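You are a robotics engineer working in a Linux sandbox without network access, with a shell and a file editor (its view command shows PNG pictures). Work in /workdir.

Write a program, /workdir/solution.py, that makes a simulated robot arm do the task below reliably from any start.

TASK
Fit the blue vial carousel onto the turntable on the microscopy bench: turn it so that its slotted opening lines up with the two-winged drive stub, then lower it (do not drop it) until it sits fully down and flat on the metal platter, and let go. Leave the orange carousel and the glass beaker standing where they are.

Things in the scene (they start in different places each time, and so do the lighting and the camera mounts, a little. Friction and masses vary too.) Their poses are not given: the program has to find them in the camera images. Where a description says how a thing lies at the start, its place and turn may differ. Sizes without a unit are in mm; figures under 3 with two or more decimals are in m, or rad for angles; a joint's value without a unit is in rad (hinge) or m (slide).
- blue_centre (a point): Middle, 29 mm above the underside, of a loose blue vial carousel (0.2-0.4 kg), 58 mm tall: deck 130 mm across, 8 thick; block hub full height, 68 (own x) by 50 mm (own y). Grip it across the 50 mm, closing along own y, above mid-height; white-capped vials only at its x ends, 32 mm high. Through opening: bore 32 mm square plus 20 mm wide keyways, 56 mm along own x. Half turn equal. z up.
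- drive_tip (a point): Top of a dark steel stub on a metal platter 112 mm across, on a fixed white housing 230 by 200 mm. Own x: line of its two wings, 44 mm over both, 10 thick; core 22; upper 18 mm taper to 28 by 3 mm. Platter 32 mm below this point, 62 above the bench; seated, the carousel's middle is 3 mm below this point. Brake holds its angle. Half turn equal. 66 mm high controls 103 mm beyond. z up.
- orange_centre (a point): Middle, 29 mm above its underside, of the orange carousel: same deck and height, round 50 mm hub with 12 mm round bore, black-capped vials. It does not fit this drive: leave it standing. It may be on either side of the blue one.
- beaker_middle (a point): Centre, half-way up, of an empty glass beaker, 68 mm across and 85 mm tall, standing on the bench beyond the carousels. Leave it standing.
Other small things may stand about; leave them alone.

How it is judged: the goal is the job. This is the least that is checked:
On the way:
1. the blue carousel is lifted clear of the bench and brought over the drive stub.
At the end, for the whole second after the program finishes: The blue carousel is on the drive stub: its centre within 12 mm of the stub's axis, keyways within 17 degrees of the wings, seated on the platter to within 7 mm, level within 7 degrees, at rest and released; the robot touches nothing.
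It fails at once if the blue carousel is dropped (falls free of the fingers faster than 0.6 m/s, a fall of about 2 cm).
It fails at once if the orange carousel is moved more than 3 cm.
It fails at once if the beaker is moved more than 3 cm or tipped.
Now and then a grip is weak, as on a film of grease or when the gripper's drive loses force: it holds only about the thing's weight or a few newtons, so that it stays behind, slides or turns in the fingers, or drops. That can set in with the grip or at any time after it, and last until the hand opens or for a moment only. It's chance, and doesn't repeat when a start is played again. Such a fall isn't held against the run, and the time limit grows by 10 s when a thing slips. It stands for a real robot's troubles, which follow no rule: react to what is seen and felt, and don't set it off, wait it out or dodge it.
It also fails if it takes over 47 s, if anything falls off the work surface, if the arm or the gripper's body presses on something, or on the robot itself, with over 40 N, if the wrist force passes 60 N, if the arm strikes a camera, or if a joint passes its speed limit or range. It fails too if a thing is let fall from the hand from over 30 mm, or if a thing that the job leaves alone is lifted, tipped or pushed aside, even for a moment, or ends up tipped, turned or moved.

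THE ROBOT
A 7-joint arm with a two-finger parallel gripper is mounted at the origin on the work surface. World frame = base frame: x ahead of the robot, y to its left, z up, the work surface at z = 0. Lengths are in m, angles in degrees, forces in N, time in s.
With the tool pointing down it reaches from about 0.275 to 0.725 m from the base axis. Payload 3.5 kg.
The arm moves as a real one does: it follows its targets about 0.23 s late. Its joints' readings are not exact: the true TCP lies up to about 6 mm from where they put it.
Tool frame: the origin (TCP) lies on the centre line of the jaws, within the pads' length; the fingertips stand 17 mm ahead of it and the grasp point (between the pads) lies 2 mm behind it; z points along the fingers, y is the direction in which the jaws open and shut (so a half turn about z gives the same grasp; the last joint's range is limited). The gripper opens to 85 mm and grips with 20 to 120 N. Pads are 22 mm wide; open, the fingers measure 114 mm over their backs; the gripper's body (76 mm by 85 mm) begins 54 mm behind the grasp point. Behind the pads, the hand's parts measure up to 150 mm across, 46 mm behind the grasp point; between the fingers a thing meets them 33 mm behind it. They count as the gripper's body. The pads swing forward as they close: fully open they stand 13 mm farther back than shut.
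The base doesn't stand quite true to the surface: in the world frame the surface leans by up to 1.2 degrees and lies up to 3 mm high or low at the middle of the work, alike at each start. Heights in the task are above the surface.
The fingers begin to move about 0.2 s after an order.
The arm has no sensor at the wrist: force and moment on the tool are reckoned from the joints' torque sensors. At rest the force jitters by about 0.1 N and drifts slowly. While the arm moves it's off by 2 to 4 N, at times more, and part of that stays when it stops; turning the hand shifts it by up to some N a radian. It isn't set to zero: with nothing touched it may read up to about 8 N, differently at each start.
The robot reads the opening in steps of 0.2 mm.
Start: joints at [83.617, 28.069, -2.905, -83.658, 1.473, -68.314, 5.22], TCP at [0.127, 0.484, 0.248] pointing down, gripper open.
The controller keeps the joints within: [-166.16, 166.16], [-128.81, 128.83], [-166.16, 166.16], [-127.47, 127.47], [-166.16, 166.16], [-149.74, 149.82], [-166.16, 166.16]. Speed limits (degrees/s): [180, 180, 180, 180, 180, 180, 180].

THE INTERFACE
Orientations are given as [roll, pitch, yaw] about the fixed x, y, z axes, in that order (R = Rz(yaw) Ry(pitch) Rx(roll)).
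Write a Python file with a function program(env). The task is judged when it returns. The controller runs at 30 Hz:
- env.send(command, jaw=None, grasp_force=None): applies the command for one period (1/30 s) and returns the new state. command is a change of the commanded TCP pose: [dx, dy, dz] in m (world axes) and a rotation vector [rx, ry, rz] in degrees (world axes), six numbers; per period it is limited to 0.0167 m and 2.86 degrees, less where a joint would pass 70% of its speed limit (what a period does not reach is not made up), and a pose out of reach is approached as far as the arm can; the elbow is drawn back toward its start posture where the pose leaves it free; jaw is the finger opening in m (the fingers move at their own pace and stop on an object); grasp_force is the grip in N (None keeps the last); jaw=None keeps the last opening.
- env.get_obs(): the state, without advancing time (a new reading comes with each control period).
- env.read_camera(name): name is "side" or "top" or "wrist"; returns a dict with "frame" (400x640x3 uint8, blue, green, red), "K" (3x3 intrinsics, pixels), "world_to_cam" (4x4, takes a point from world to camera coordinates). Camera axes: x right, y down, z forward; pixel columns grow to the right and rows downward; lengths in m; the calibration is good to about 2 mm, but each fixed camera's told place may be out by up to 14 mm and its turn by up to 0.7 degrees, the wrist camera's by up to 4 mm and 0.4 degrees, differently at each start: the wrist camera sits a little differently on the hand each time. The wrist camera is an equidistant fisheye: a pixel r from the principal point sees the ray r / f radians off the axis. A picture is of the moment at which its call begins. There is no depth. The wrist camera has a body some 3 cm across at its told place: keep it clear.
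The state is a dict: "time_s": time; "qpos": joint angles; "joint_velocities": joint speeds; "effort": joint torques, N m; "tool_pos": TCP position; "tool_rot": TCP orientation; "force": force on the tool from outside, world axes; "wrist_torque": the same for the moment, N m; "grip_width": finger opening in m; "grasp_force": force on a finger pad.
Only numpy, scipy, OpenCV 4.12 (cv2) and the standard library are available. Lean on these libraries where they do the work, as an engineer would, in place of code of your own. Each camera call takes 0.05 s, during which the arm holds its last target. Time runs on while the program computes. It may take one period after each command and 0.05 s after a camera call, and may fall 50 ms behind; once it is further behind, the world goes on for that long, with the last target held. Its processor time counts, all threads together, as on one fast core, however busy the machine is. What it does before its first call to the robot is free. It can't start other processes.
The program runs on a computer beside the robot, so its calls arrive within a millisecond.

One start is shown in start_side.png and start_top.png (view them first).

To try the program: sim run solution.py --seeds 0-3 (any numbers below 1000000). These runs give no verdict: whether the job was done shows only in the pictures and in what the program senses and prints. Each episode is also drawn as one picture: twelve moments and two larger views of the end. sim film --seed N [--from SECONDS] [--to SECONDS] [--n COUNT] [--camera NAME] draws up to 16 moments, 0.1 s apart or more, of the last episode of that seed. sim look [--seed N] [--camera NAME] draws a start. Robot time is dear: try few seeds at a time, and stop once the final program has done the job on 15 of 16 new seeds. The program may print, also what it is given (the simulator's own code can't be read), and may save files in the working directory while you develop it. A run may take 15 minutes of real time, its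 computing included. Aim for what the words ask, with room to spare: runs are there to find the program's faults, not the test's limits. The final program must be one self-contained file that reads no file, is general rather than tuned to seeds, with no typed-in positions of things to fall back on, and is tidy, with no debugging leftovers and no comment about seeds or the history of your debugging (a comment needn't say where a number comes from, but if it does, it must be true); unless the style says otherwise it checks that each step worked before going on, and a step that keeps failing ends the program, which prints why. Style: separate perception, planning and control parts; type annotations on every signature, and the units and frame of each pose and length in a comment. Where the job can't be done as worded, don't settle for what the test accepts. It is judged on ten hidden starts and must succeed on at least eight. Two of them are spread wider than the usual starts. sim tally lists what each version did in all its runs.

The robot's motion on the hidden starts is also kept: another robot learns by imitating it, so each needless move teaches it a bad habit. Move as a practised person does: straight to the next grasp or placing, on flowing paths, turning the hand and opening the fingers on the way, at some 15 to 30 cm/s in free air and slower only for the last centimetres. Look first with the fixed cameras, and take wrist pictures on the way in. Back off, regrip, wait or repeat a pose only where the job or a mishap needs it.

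View /workdir/start_side.png

View /workdir/start_top.png

```bash
cd /workdir; ls -la; sim --help; sim run --help; sim look --help; sim film --help; nproc; python3 -V
```

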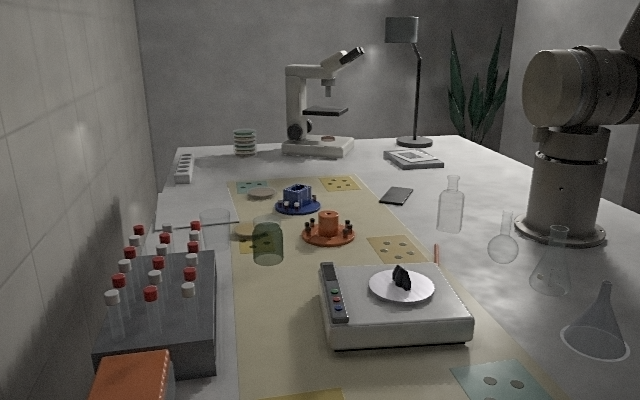

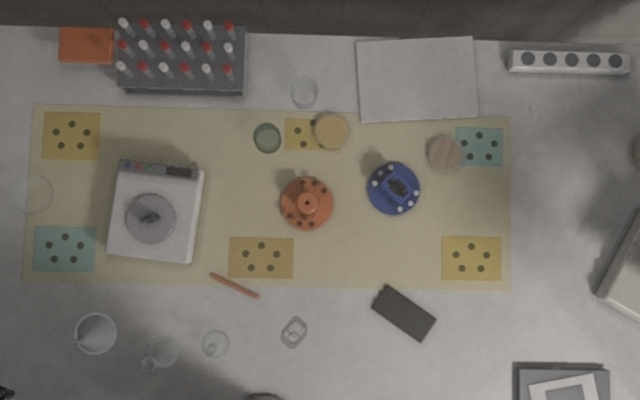

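```text
total 648
drwxr-xr-x  3 agent agent   4096 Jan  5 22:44 .
drwxr-xr-x 23 root  root    4096 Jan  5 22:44 ..
drwxr-xr-x  2 agent agent   4096 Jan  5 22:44 pics
-rw-r--r--  1 agent agent 349636 Jan  1  1970 start_side.png
-rw-r--r--  1 agent agent 295593 Jan  1  1970 start_top.png
usage: sim [-h] {run,look,film,tally} ...

positional arguments:
  {run,look,film,tally}

options:
  -h, --help            show this help message and exit
usage: sim run [-h] [--seeds SEEDS] [--film] program

positional arguments:
  program

options:
  -h, --help     show this help message and exit
  --seeds SEEDS
  --film
usage: sim look [-h] [--seed SEED] [--camera CAMERA]

options:
  -h, --help       show this help message and exit
  --seed SEED
  --camera CAMERA
usage: sim film [-h] [--seed SEED] [--from START] [--to STOP] [--n N]
                [--camera CAMERA]

options:
  -h, --help       show this help message and exit
  --seed SEED
  --from START
  --to STOP
  --n N
  --camera CAMERA
4
Python 3.13.15
```

```bash
cd /workdir; mkdir -p d; cat > grab.py <<'E'
import numpy as np, cv2, pickle, time, os
def program(env):
    o=env.get_obs()
    d={n:env.read_camera(n) for n in ("top","side","wrist")}
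    d['obs']=o
    k=int(d['top']['frame'].astype(int).sum())
    pickle.dump(d,open(f"d/start_{k}.pkl","wb"))
    print(k,o)
    np.set_printoptions(precision=4,suppress=True)
    for n in ("top","side","wrist"): print(n,d[n]['K'],np.linalg.inv(d[n]['world_to_cam']))
E
sim run grab.py --seeds 0; ls d pics; sim look --seed 1 --camera wrist; sim tally
```

```text
seed 0: ran (1.45 s)
  peaks (forces smoothed over 0.04 s; joint_speed as a share of its limit): {'wrist_N': 0.06, 'joint_speed': 0.0}
  printed:
    90244873 {'time_s': 0.0, 'qpos': array([ 83.60827627,  28.07189713,  -2.80807624, -83.66314197,
             1.52917015, -68.311432  ,   5.21981919]), 'joint_velocities': array([-0.08056842, -0.08003312, -0.07707199,  0.03252569,  0.09140681,
            0.23613608,  0.0072844 ]), 'effort': array([  1.873934  , -78.51319338,  -6.92219636,  27.00671683,
            -1.37962304,  -1.39969546,  -0.20521329]), 'tool_pos': array([0.12594218, 0.4839416 , 0.24801129]), 'tool_rot': array([-1.79901724e+02,  2.08966328e-02,  7.53452081e+01]), 'force': array([ 2.70115818,  3.57518819, -5.8853262 ]), 'wrist_torque': array([ 0.47210723, -0.71082718, -0.21726282]), 'grasp_force': 0.0, 'grip_width': 0.085324}
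    top [[504.4744   0.     312.7484]
     [  0.     504.4744 198.4848]
     [  0.       0.       1.    ]] [[ 0.0055 -0.9965  0.0828  0.4746]
     [-0.9999 -0.0045  0.0125 -0.1061]
     [-0.0121 -0.0829 -0.9965  1.252 ]
     [ 0.      0.      0.      1.    ]]
    side [[479.9892   0.     325.7171]
     [  0.     479.9892 201.4991]
     [  0.       0.       1.    ]] [[-0.9798  0.0754 -0.1852  0.7856]
     [ 0.1998  0.3315 -0.9221  0.9687]
     [-0.0081 -0.9404 -0.3398  0.4817]
     [ 0.      0.      0.      1.    ]]
    wrist [[342.8688   0.     319.2236]
     [  0.     342.8688 203.0147]
     [  0.       0.       1.    ]] [[ 0.9676 -0.2433 -0.0672  0.1377]
     [-0.2524 -0.9345 -0.2509  0.5499]
     [-0.0018  0.2597 -0.9657  0.373 ]
     [ 0.      0.      0.      1.    ]]
1 run
d:
start_90244873.pkl

pics:
picture: /workdir/pics/look_1.png
version 1, grab.py: 1 runs, on seeds 0; peak wrist force 0 N, highest fall 0 mm, largest shift of a thing to be left alone 0 mm
The program as it stands hasn't run.
```

View /workdir/pics/look_1.png

```bash
cd /workdir; for s in 0 1 2 3 4 5 6 7 8 9 10 11; do sim look --seed $s --camera top >/dev/null; cp pics/look_$s.png d/top_$s.png;  done; python3 -c "
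import cv2,numpy as np
I=[cv2.imread(f'd/top_{s}.png') for s in range(12)];print(I[0].shape)
I=[cv2.resize(i,(640,400)) for i in I]
cv2.imwrite('d/m.png',np.vstack([np.hstack(I[i:i+3]) for i in range(0,12,3)]))"
```

View /workdir/d/m.png

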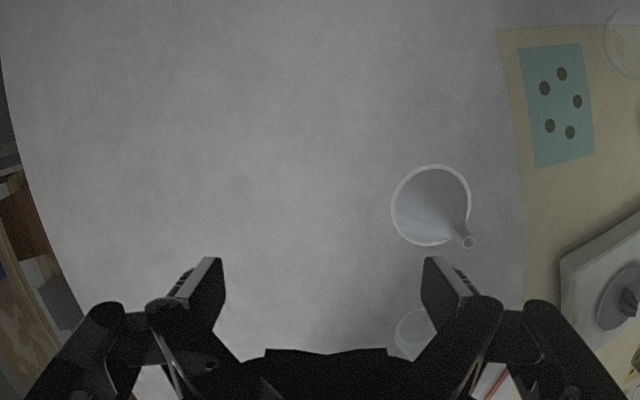

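```text
cp: cannot stat 'pics/look_0.png': No such file or directory
[ WARN:0@0.010] global loadsave.cpp:275 findDecoder imread_('d/top_0.png'): can't open/read file: check file path/integrity
Traceback (most recent call last):
  File "<string>", line 3, in <module>
    I=[cv2.imread(f'd/top_{s}.png') for s in range(12)];print(I[0].shape)
                                                              ^^^^^^^^^^
AttributeError: 'NoneType' object has no attribute 'shape'
```

```text
The path /workdir/d/m.png does not exist. Please provide a valid path.
```

```bash
cd /workdir; ls d pics; sim look --seed 0 --camera top;  python3 -c "
import cv2,numpy as np
I=[cv2.imread('start_top.png')]+[cv2.imread(f'd/top_{s}.png') for s in range(1,12)];print(I[1].shape)
I=[cv2.resize(i,(640,400)) for i in I]
cv2.imwrite('d/m.png',np.vstack([np.hstack(I[i:i+3]) for i in range(0,12,3)]))"
```

View /workdir/d/m.png

```text
d:
start_90244873.pkl
top_1.png
top_10.png
top_11.png
top_2.png
top_3.png
top_4.png
top_5.png
top_6.png
top_7.png
top_8.png
top_9.png

pics:
look_1.png
look_10.png
look_11.png
look_12.png
look_13.png
look_2.png
look_3.png
look_4.png
look_5.png
look_6.png
look_7.png
look_8.png
look_9.png
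picture: /workdir/pics/look_14.png
(400, 640, 3)
```

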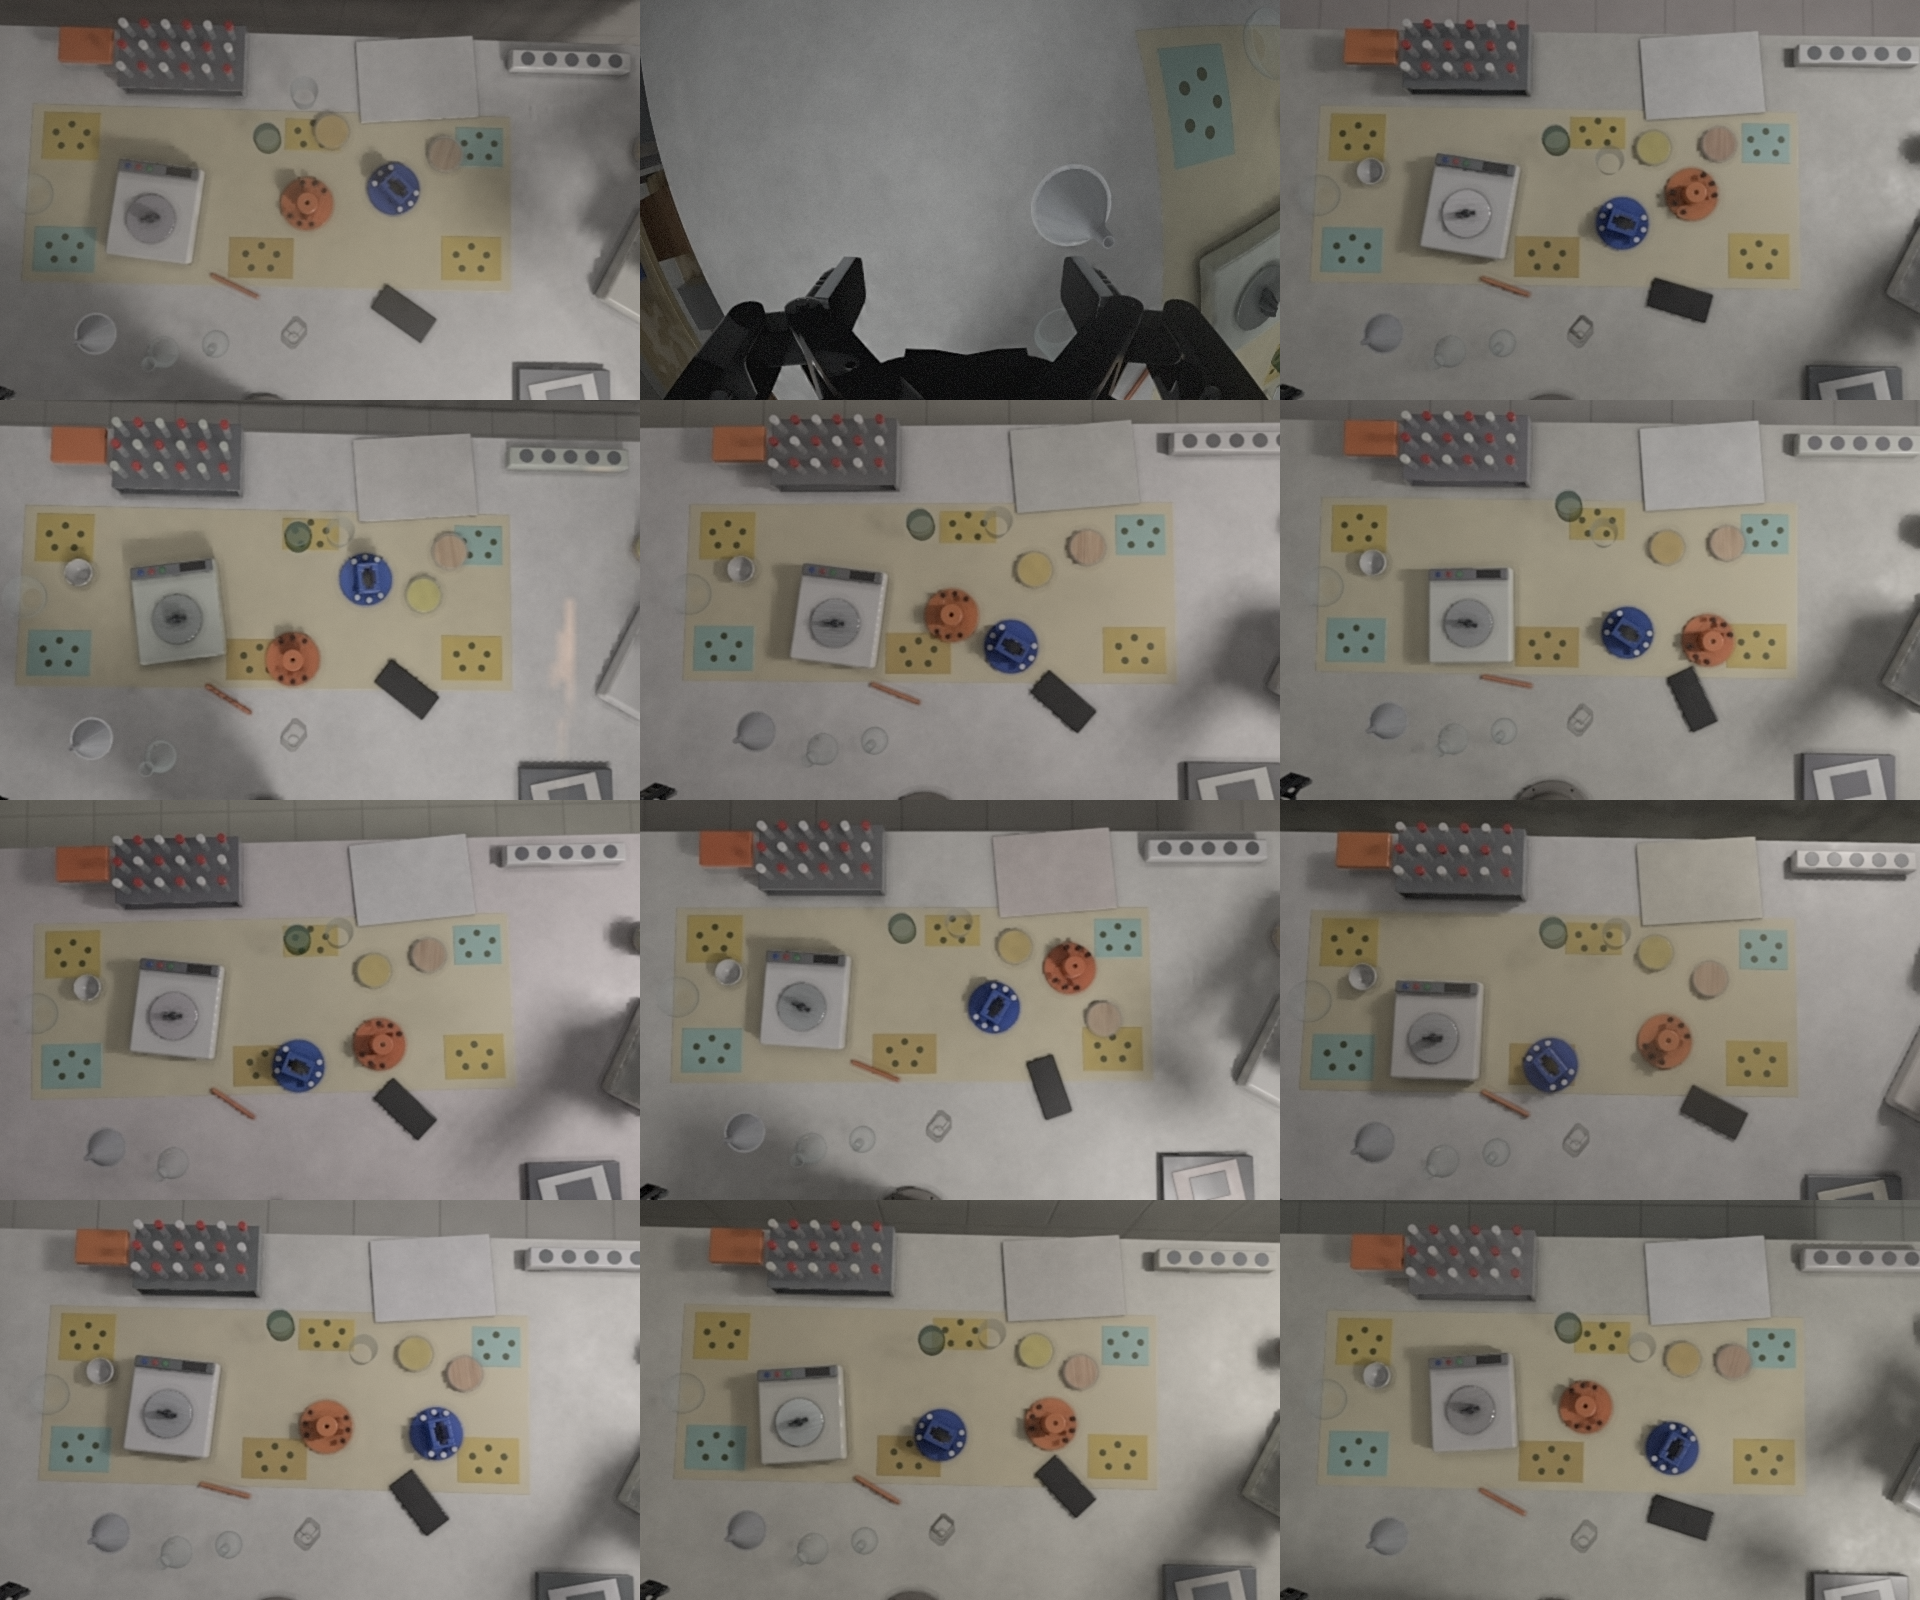

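```bash
cd /workdir; cat > fly.py <<'E'
import numpy as np, cv2, pickle
from scipy.spatial.transform import Rotation as Ro
def program(env):
    o=env.get_obs()
    d={n:env.read_camera(n) for n in ("top","side","wrist")}
    k=int(d['top']['frame'].astype(int).sum())
    t=d['top']; h=cv2.cvtColor(t['frame'],cv2.COLOR_BGR2HSV)
    m=cv2.inRange(h,(105,110,30),(130,255,255))
    c=max(cv2.findContours(m,0,1)[0],key=cv2.contourArea); (u,v),r=cv2.minEnclosingCircle(c)
    T=np.linalg.inv(t['world_to_cam']); ray=T[:3,:3]@np.linalg.solve(t['K'],[u,v,1]); b=T[:3,3]+ray*(0.008-T[2,3])/ray[2]
    print(k,b)
    p=o['tool_pos'].copy(); yaw=o['tool_rot'][2]; W=[]; L=[]
    def go(q,y,n,ev=8):
        nonlocal p,yaw
        p0=p.copy();y0=yaw
        for i in range(1,n+1):
            s=i/n; s=s*s*(3-2*s); pn=p0+(np.array(q)-p0)*s; yn=y0+(y-y0)*s
            o=env.send([*(pn-p),0,0,yn-yaw]); p=pn;yaw=yn; L.append((p.copy(),yaw,o))
            if i%ev==0: w=env.read_camera('wrist'); w['obs']=o; W.append(w)
    go([.46,.25,.2],50,50)
    go([b[0],b[1],.16],-20,64)
    go([b[0],b[1],.10],-20,24)
    go([b[0],b[1],.10],-20,24,24)
    d['W']=W;d['L']=L
    pickle.dump(d,open(f"d/fly_{k}.pkl","wb"))
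E
sim run fly.py --seeds 0-1; python3 -c "
import cv2,numpy as np,pickle,glob
for j,f in enumerate(sorted(glob.glob('d/fly*'))):
  d=pickle.load(open(f,'rb'));I=[w['frame'] for w in d['W']];print(f,len(I))
  I=[I[i] for i in (1,2,3,5,7,8,11,13,17)]
  cv2.imwrite(f'd/m{j}.png',np.vstack([np.hstack(I[i:i+3]) for i in range(0,9,3)]))"
```

View /workdir/d/m0.png

```text
seed 0: ran (7.75 s)
  peaks (forces smoothed over 0.04 s; joint_speed as a share of its limit): {'wrist_N': 1.43, 'joint_speed': 0.22}
  printed:
    90244873 [ 0.51862153 -0.16207678  0.008     ]
seed 1: ran (7.75 s)
  peaks (forces smoothed over 0.04 s; joint_speed as a share of its limit): {'wrist_N': 1.43, 'joint_speed': 0.22}
  printed:
    98676265 [ 0.62425016 -0.20944672  0.008     ]
seed 0 drawn, picture: /workdir/pics/film_3_0.png
seed 1 drawn, picture: /workdir/pics/film_3_1.png
2 run
d/fly_90244873.pkl 18
d/fly_98676265.pkl 18
```

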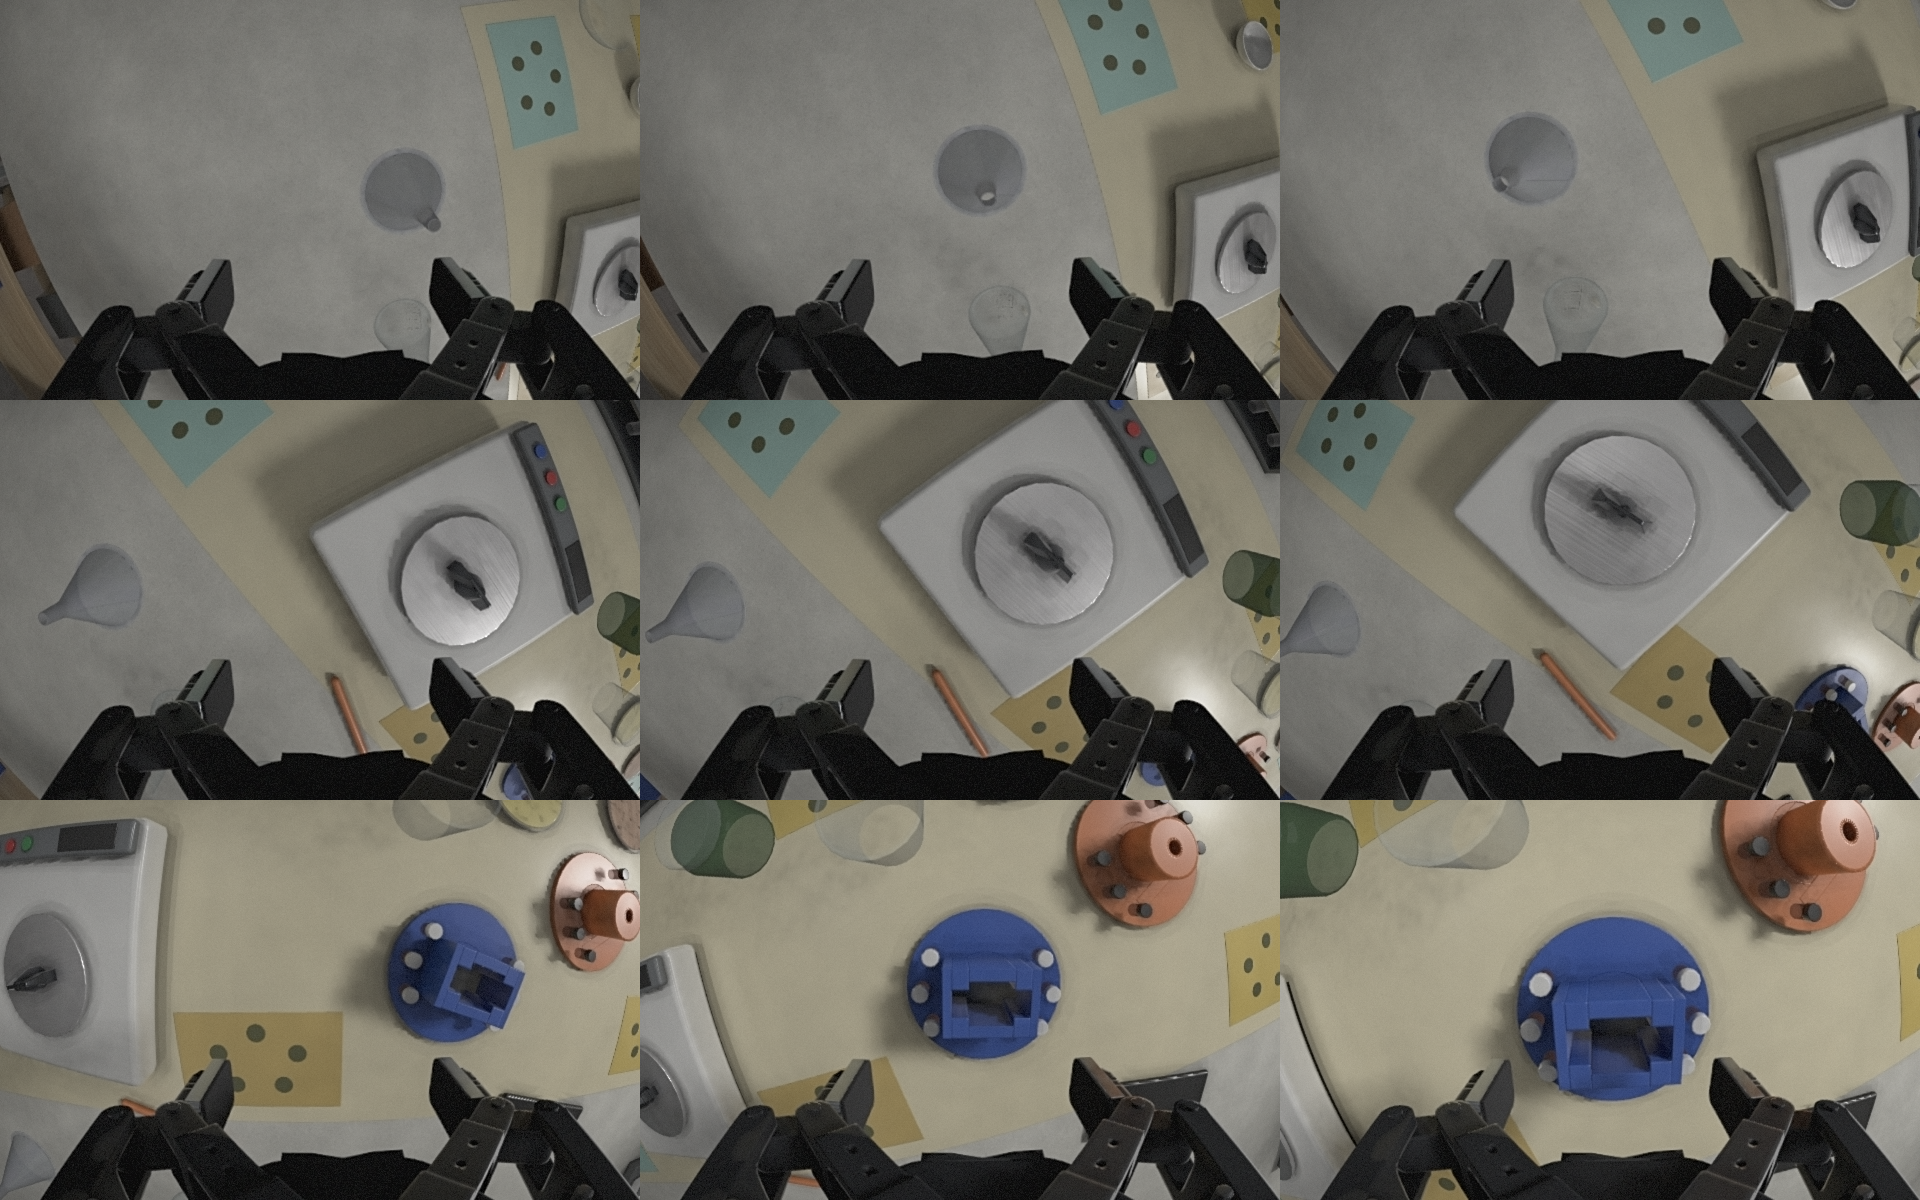

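```bash
cd /workdir; cat > u.py <<'E'
import cv2,numpy as np,pickle,glob
np.set_printoptions(precision=4,suppress=True,linewidth=160)
def proj(w,P,fish):
    T=w['world_to_cam'];K=w['K'];c=P@T[:3,:3].T+T[:3,3]
    if fish:
        r=np.hypot(c[...,0],c[...,1]);s=np.arctan2(r,c[...,2])/np.maximum(r,1e-9)
    else: s=1/c[...,2]
    return np.stack([K[0,0]*c[...,0]*s+K[0,2],K[1,1]*c[...,1]*s+K[1,2]],-1)
def rect(w,c,z,half,n,fish=True):
    g=np.linspace(half,-half,n);X,Y=np.meshgrid(c[0]+g,c[1]+g,indexing='ij')
    uv=proj(w,np.stack([X,Y,X*0+z],-1),fish).astype('f4')
    return cv2.remap(w['frame'],uv[...,0],uv[...,1],cv2.INTER_CUBIC)
def back(w,u,v,z,fish):
    K=w['K'];x=(u-K[0,2])/K[0,0];y=(v-K[1,2])/K[1,1]
    if fish: t=np.hypot(x,y);r=np.array([x*np.sinc(t/np.pi),y*np.sinc(t/np.pi),np.cos(t)])
    else: r=np.array([x,y,1])
    T=np.linalg.inv(w['world_to_cam']);r=T[:3,:3]@r
    return T[:3,3]+r*(z-T[2,3])/r[2]
E
python3 -c "
from u import *
from scipy.spatial.transform import Rotation as Ro
rows=[]
for f,px,b in zip(sorted(glob.glob('d/fly*')),[(185,213),(177,218)],[(.5186,-.162),(.624,-.209)]):
  d=pickle.load(open(f,'rb'));s=back(d['top'],*px,.062,False);print(s)
  rows.append(np.hstack([rect(d['top'],s,.062,.08,380,False)]+[rect(d['W'][i],s,.062,.08,380) for i in (4,6,8,10)]))
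  rows.append(np.hstack([rect(d['top'],b,.032,.08,380,False)]+[rect(d['W'][i],b,.032,.08,380) for i in (11,12,14,17)]))
  w=d['W'][0];
  for w in d['W'][::3]:
    o=w['obs'];T=np.eye(4);T[:3,:3]=Ro.from_euler('xyz',o['tool_rot'],degrees=True).as_matrix();T[:3,3]=o['tool_pos'];M=np.linalg.inv(w['world_to_cam']@T);print(M[:3,3],Ro.from_matrix(M[:3,:3]).as_euler('xyz',degrees=True))
for p,y,o in d['L'][::6]: print(round(o['time_s'],2),p,round(y,1),o['tool_pos'],o['tool_rot'],o['force'])
cv2.imwrite('d/m.png',np.vstack(rows))
s=cv2.imread('start_side.png');cv2.imwrite('d/s.png',cv2.resize(s[250:310,360:440],None,fx=10,fy=10,interpolation=cv2.INTER_CUBIC))
"
```

View /workdir/d/m.png

```text
[0.5377 0.2112 0.062 ]
[ 0.0667 -0.0056 -0.125 ] [-15.0351  -0.0049  89.9587]
[ 0.0667 -0.0056 -0.125 ] [-15.0351  -0.0047  89.9587]
[ 0.0667 -0.0056 -0.125 ] [-15.035   -0.0049  89.9588]
[ 0.0667 -0.0056 -0.125 ] [-15.0347  -0.0046  89.9587]
[ 0.0667 -0.0056 -0.125 ] [-15.0348  -0.005   89.9587]
[ 0.0667 -0.0056 -0.125 ] [-15.035   -0.0046  89.9586]
[0.5155 0.2207 0.062 ]
[ 0.0667 -0.0056 -0.125 ] [-15.035   -0.0048  89.9586]
[ 0.0667 -0.0056 -0.125 ] [-15.0347  -0.0048  89.9586]
[ 0.0667 -0.0056 -0.125 ] [-15.0349  -0.005   89.9584]
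[ 0.0667 -0.0056 -0.125 ] [-15.035   -0.0048  89.9587]
[ 0.0667 -0.0056 -0.125 ] [-15.0349  -0.0047  89.9584]
[ 0.0667 -0.0056 -0.125 ] [-15.0348  -0.005   89.9587]
0.18 [0.1263 0.4837 0.248 ] 75.3 [0.1259 0.484  0.248 ] [-179.9008    0.0153   75.3457] [ 0.027  -4.5381 -1.5446]
0.38 [0.1438 0.4715 0.2455] 74.0 [0.1268 0.484  0.2484] [-179.8975   -0.06     75.384 ] [-0.8672 -4.2044 -2.4134]
0.63 [0.1819 0.4447 0.24  ] 71.1 [0.1479 0.4693 0.2455] [-179.9934   -0.0301   73.7637] [-0.2704 -3.0645 -1.3203]
0.88 [0.234  0.4083 0.2325] 67.1 [0.1918 0.4391 0.2395] [179.9434   0.0113  70.3542] [ 0.1131 -3.3426 -1.9328]
1.13 [0.293 0.367 0.224] 62.7 [0.2466 0.402  0.2331] [-179.9852   -0.2246   66.3116] [-0.0009 -3.0233 -0.5245]
1.33 [0.3519 0.3257 0.2155] 58.2 [0.2927 0.3688 0.2261] [-179.9633   -0.1584   62.7709] [-1.1182 -4.469  -0.0767]
1.58 [0.404  0.2892 0.208 ] 54.2 [0.3538 0.3243 0.2165] [-179.9893    0.008    57.9761] [-1.6593 -3.0552 -1.8961]
1.83 [0.4422 0.2625 0.2026] 51.4 [0.4099 0.2842 0.2086] [179.8406  -0.0427  53.5675] [-2.5257 -5.8809 -1.847 ]
2.08 [0.4596 0.2503 0.2001] 50.0 [0.4451 0.2592 0.203 ] [-179.9856   -0.0848   50.7964] [-2.1336 -4.3884 -2.887 ]
2.28 [0.4629 0.242  0.1993] 48.8 [0.4577 0.251  0.2008] [-179.9765   -0.0335   49.9968] [-2.5052 -3.8597 -2.209 ]
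2.53 [0.4729 0.2139 0.1969] 44.5 [0.4656 0.2387 0.2002] [179.9994  -0.1068  48.205 ] [-3.0152 -3.6092 -2.2318]
2.78 [0.4886 0.17   0.193 ] 37.8 [0.4774 0.2054 0.1967] [179.9773  -0.0108  43.2132] [-3.1575 -2.4389 -1.997 ]
2.98 [0.5084 0.1146 0.1882] 29.4 [0.4897 0.1704 0.1932] [-179.9686    0.0221   37.8348] [-3.7032 -3.1306 -1.434 ]
3.23 [0.5306 0.0525 0.1828] 19.9 [0.5096 0.1114 0.1874] [-179.9864    0.1797   28.9369] [-3.7132 -3.2237 -1.8155]
3.48 [ 0.5536 -0.0119  0.1772] 10.1 [0.5343 0.0436 0.1813] [179.9349   0.1301  18.6498] [-3.4364 -4.5231 -2.1618]
3.73 [ 0.5759 -0.0741  0.1718] 0.6 [ 0.5581 -0.0235  0.176 ] [179.8815   0.1163   8.3323] [-4.895  -2.8019 -2.1631]
3.93 [ 0.5956 -0.1294  0.167 ] -7.8 [ 0.5751 -0.0713  0.1708] [-179.9459    0.1652    0.8126] [-4.9385 -1.6044 -0.7579]
4.18 [ 0.6114 -0.1734  0.1631] -14.5 [ 0.5954 -0.1307  0.1651] [179.9836   0.2145  -8.0746] [-6.5581 -2.5384 -1.4911]
4.43 [ 0.6214 -0.2015  0.1607] -18.8 [ 0.6115 -0.1771  0.1604] [179.9659   0.2458 -15.0265] [-7.5408 -3.5495 -2.8771]
4.68 [ 0.6243 -0.2094  0.1597] -20.0 [ 0.6206 -0.2031  0.1582] [179.9565   0.2501 -18.9768] [-8.3643 -1.9347 -1.8432]
4.88 [ 0.6243 -0.2094  0.1477] -20.0 [ 0.6243 -0.2082  0.1588] [179.998    0.0672 -19.8401] [-7.5879 -1.5048 -0.221 ]
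5.13 [ 0.6243 -0.2094  0.1263] -20.0 [ 0.6253 -0.2091  0.1463] [-179.9843    0.0166  -19.998 ] [-6.6955 -1.487   0.6926]
5.38 [ 0.6243 -0.2094  0.1067] -20.0 [ 0.6249 -0.2094  0.1232] [-179.9919    0.107   -20.0435] [-7.4109 -2.001  -0.5642]
5.63 [ 0.6243 -0.2094  0.1   ] -20.0 [ 0.6251 -0.2097  0.1061] [179.9968   0.0516 -20.059 ] [-8.4831 -2.612  -0.5477]
5.83 [ 0.6243 -0.2094  0.1   ] -20.0 [ 0.6253 -0.2099  0.1013] [179.9843   0.0126 -20.0601] [-7.9365 -2.6794  0.0986]
6.03 [ 0.6243 -0.2094  0.1   ] -20.0 [ 0.6247 -0.2096  0.0989] [179.9902   0.1483 -20.0563] [-9.0171 -2.4031 -0.181 ]
6.23 [ 0.6243 -0.2094  0.1   ] -20.0 [ 0.6252 -0.2099  0.1001] [179.9933   0.0131 -20.0603] [-9.3281 -1.9942 -1.0835]
```

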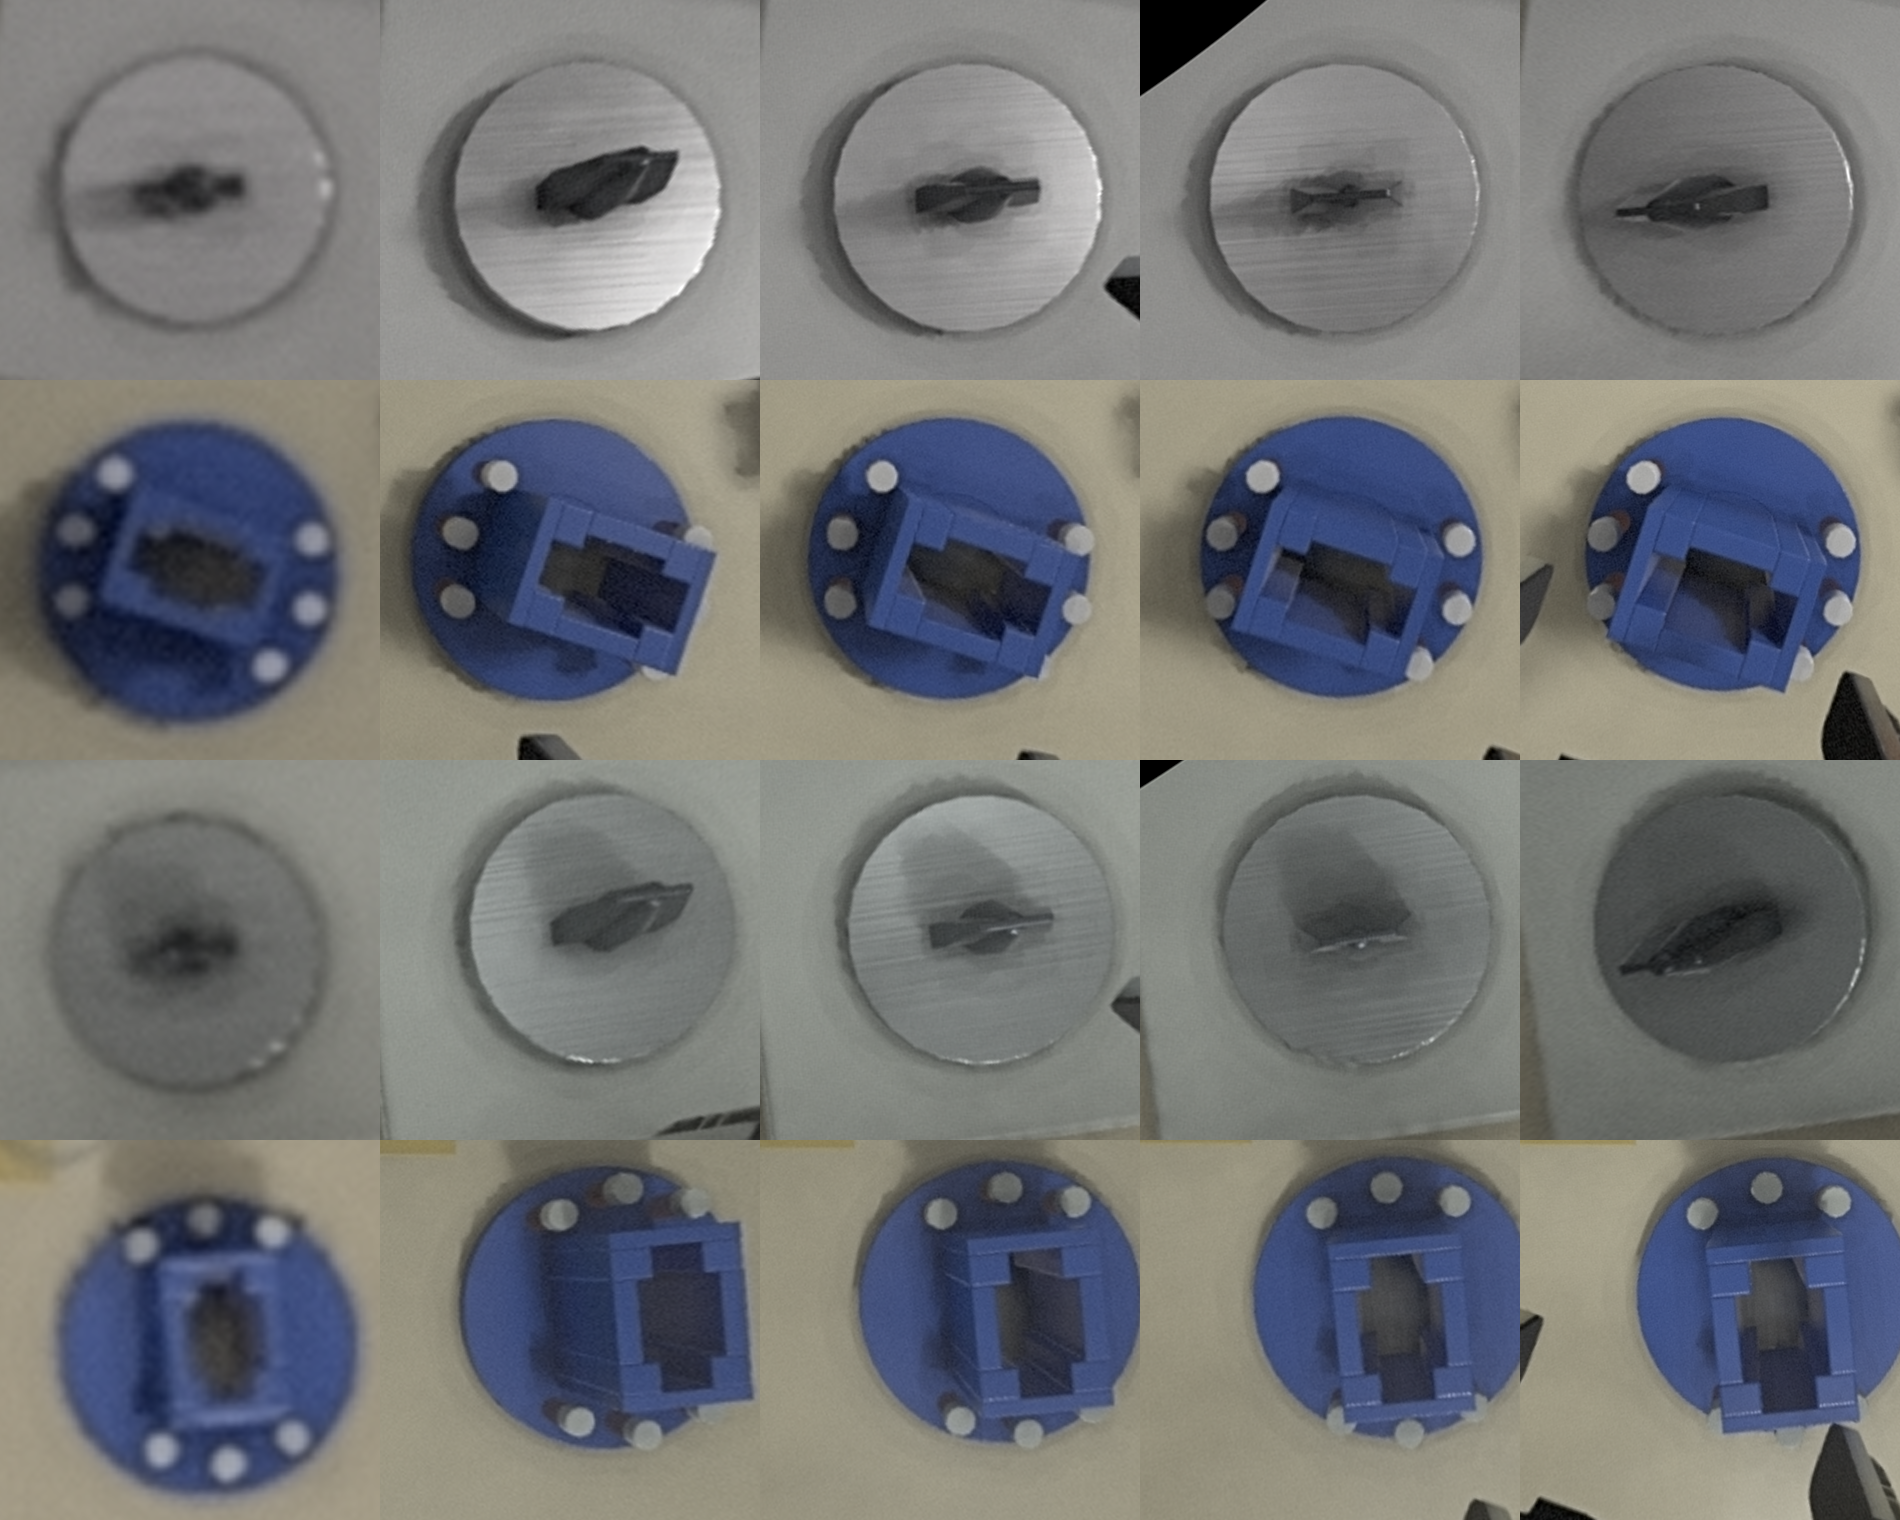

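```bash
cd /workdir; for s in 2 3 4 5 6 7 8 9 10 11; do f=$(sim look --seed $s --camera wrist | awk '{print $2}'); cp $f d/wr_$s.png; done; python3 -c "
from u import *
from scipy.spatial.transform import Rotation as Ro
rows=[]
D=[pickle.load(open(f,'rb')) for f in sorted(glob.glob('d/fly*'))]
for d in D:
  w=d['W'][0];o=w['obs'];print(w['K'],o['grip_width'],d['top']['K'],np.linalg.inv(d['top']['world_to_cam']));R=Ro.from_euler('xyz',o['tool_rot'],degrees=True).as_matrix()
for im in [d['wrist']['frame'] for d in D]+[cv2.imread(f'd/wr_{s}.png') for s in (2,3,4,5)]:
  r=[]
  for sg,u0 in((-1,170),(1,405)):
    P=np.array([[.011,sg*.0426,-.033],[.011,sg*.0426,.004],[-.011,sg*.0426,.004],[-.011,sg*.0426,-.033]])@R.T+o['tool_pos']
    uv=proj(w,P,True)
    c=cv2.resize(im[245:325,u0:u0+80],None,fx=6,fy=6,interpolation=cv2.INTER_CUBIC);c=(255*(c/255)**.6).astype('u1')
    cv2.polylines(c,[((uv-[u0,245]+.5)*6).astype('i4')],True,(0,0,255));r.append(c)
  rows.append(np.hstack(r))
cv2.imwrite('d/m.png',np.vstack([np.hstack(rows[i:i+2]) for i in (0,2,4)]))
"
```

View /workdir/d/m.png

```text
[[342.8688   0.     319.2236]
 [  0.     342.8688 203.0147]
 [  0.       0.       1.    ]] 0.085324 [[504.4744   0.     312.7484]
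 [  0.     504.4744 198.4848]
 [  0.       0.       1.    ]] [[ 0.0055 -0.9965  0.0828  0.4746]
 [-0.9999 -0.0045  0.0125 -0.1061]
 [-0.0121 -0.0829 -0.9965  1.252 ]
 [ 0.      0.      0.      1.    ]]
[[342.8688   0.     319.2236]
 [  0.     342.8688 203.0147]
 [  0.       0.       1.    ]] 0.085324 [[504.4744   0.     312.7484]
 [  0.     504.4744 198.4848]
 [  0.       0.       1.    ]] [[ 0.0145 -0.9962  0.0864  0.4644]
 [-0.9999 -0.0152 -0.0081 -0.0822]
 [ 0.0094 -0.0862 -0.9962  1.2277]
 [ 0.      0.      0.      1.    ]]
```

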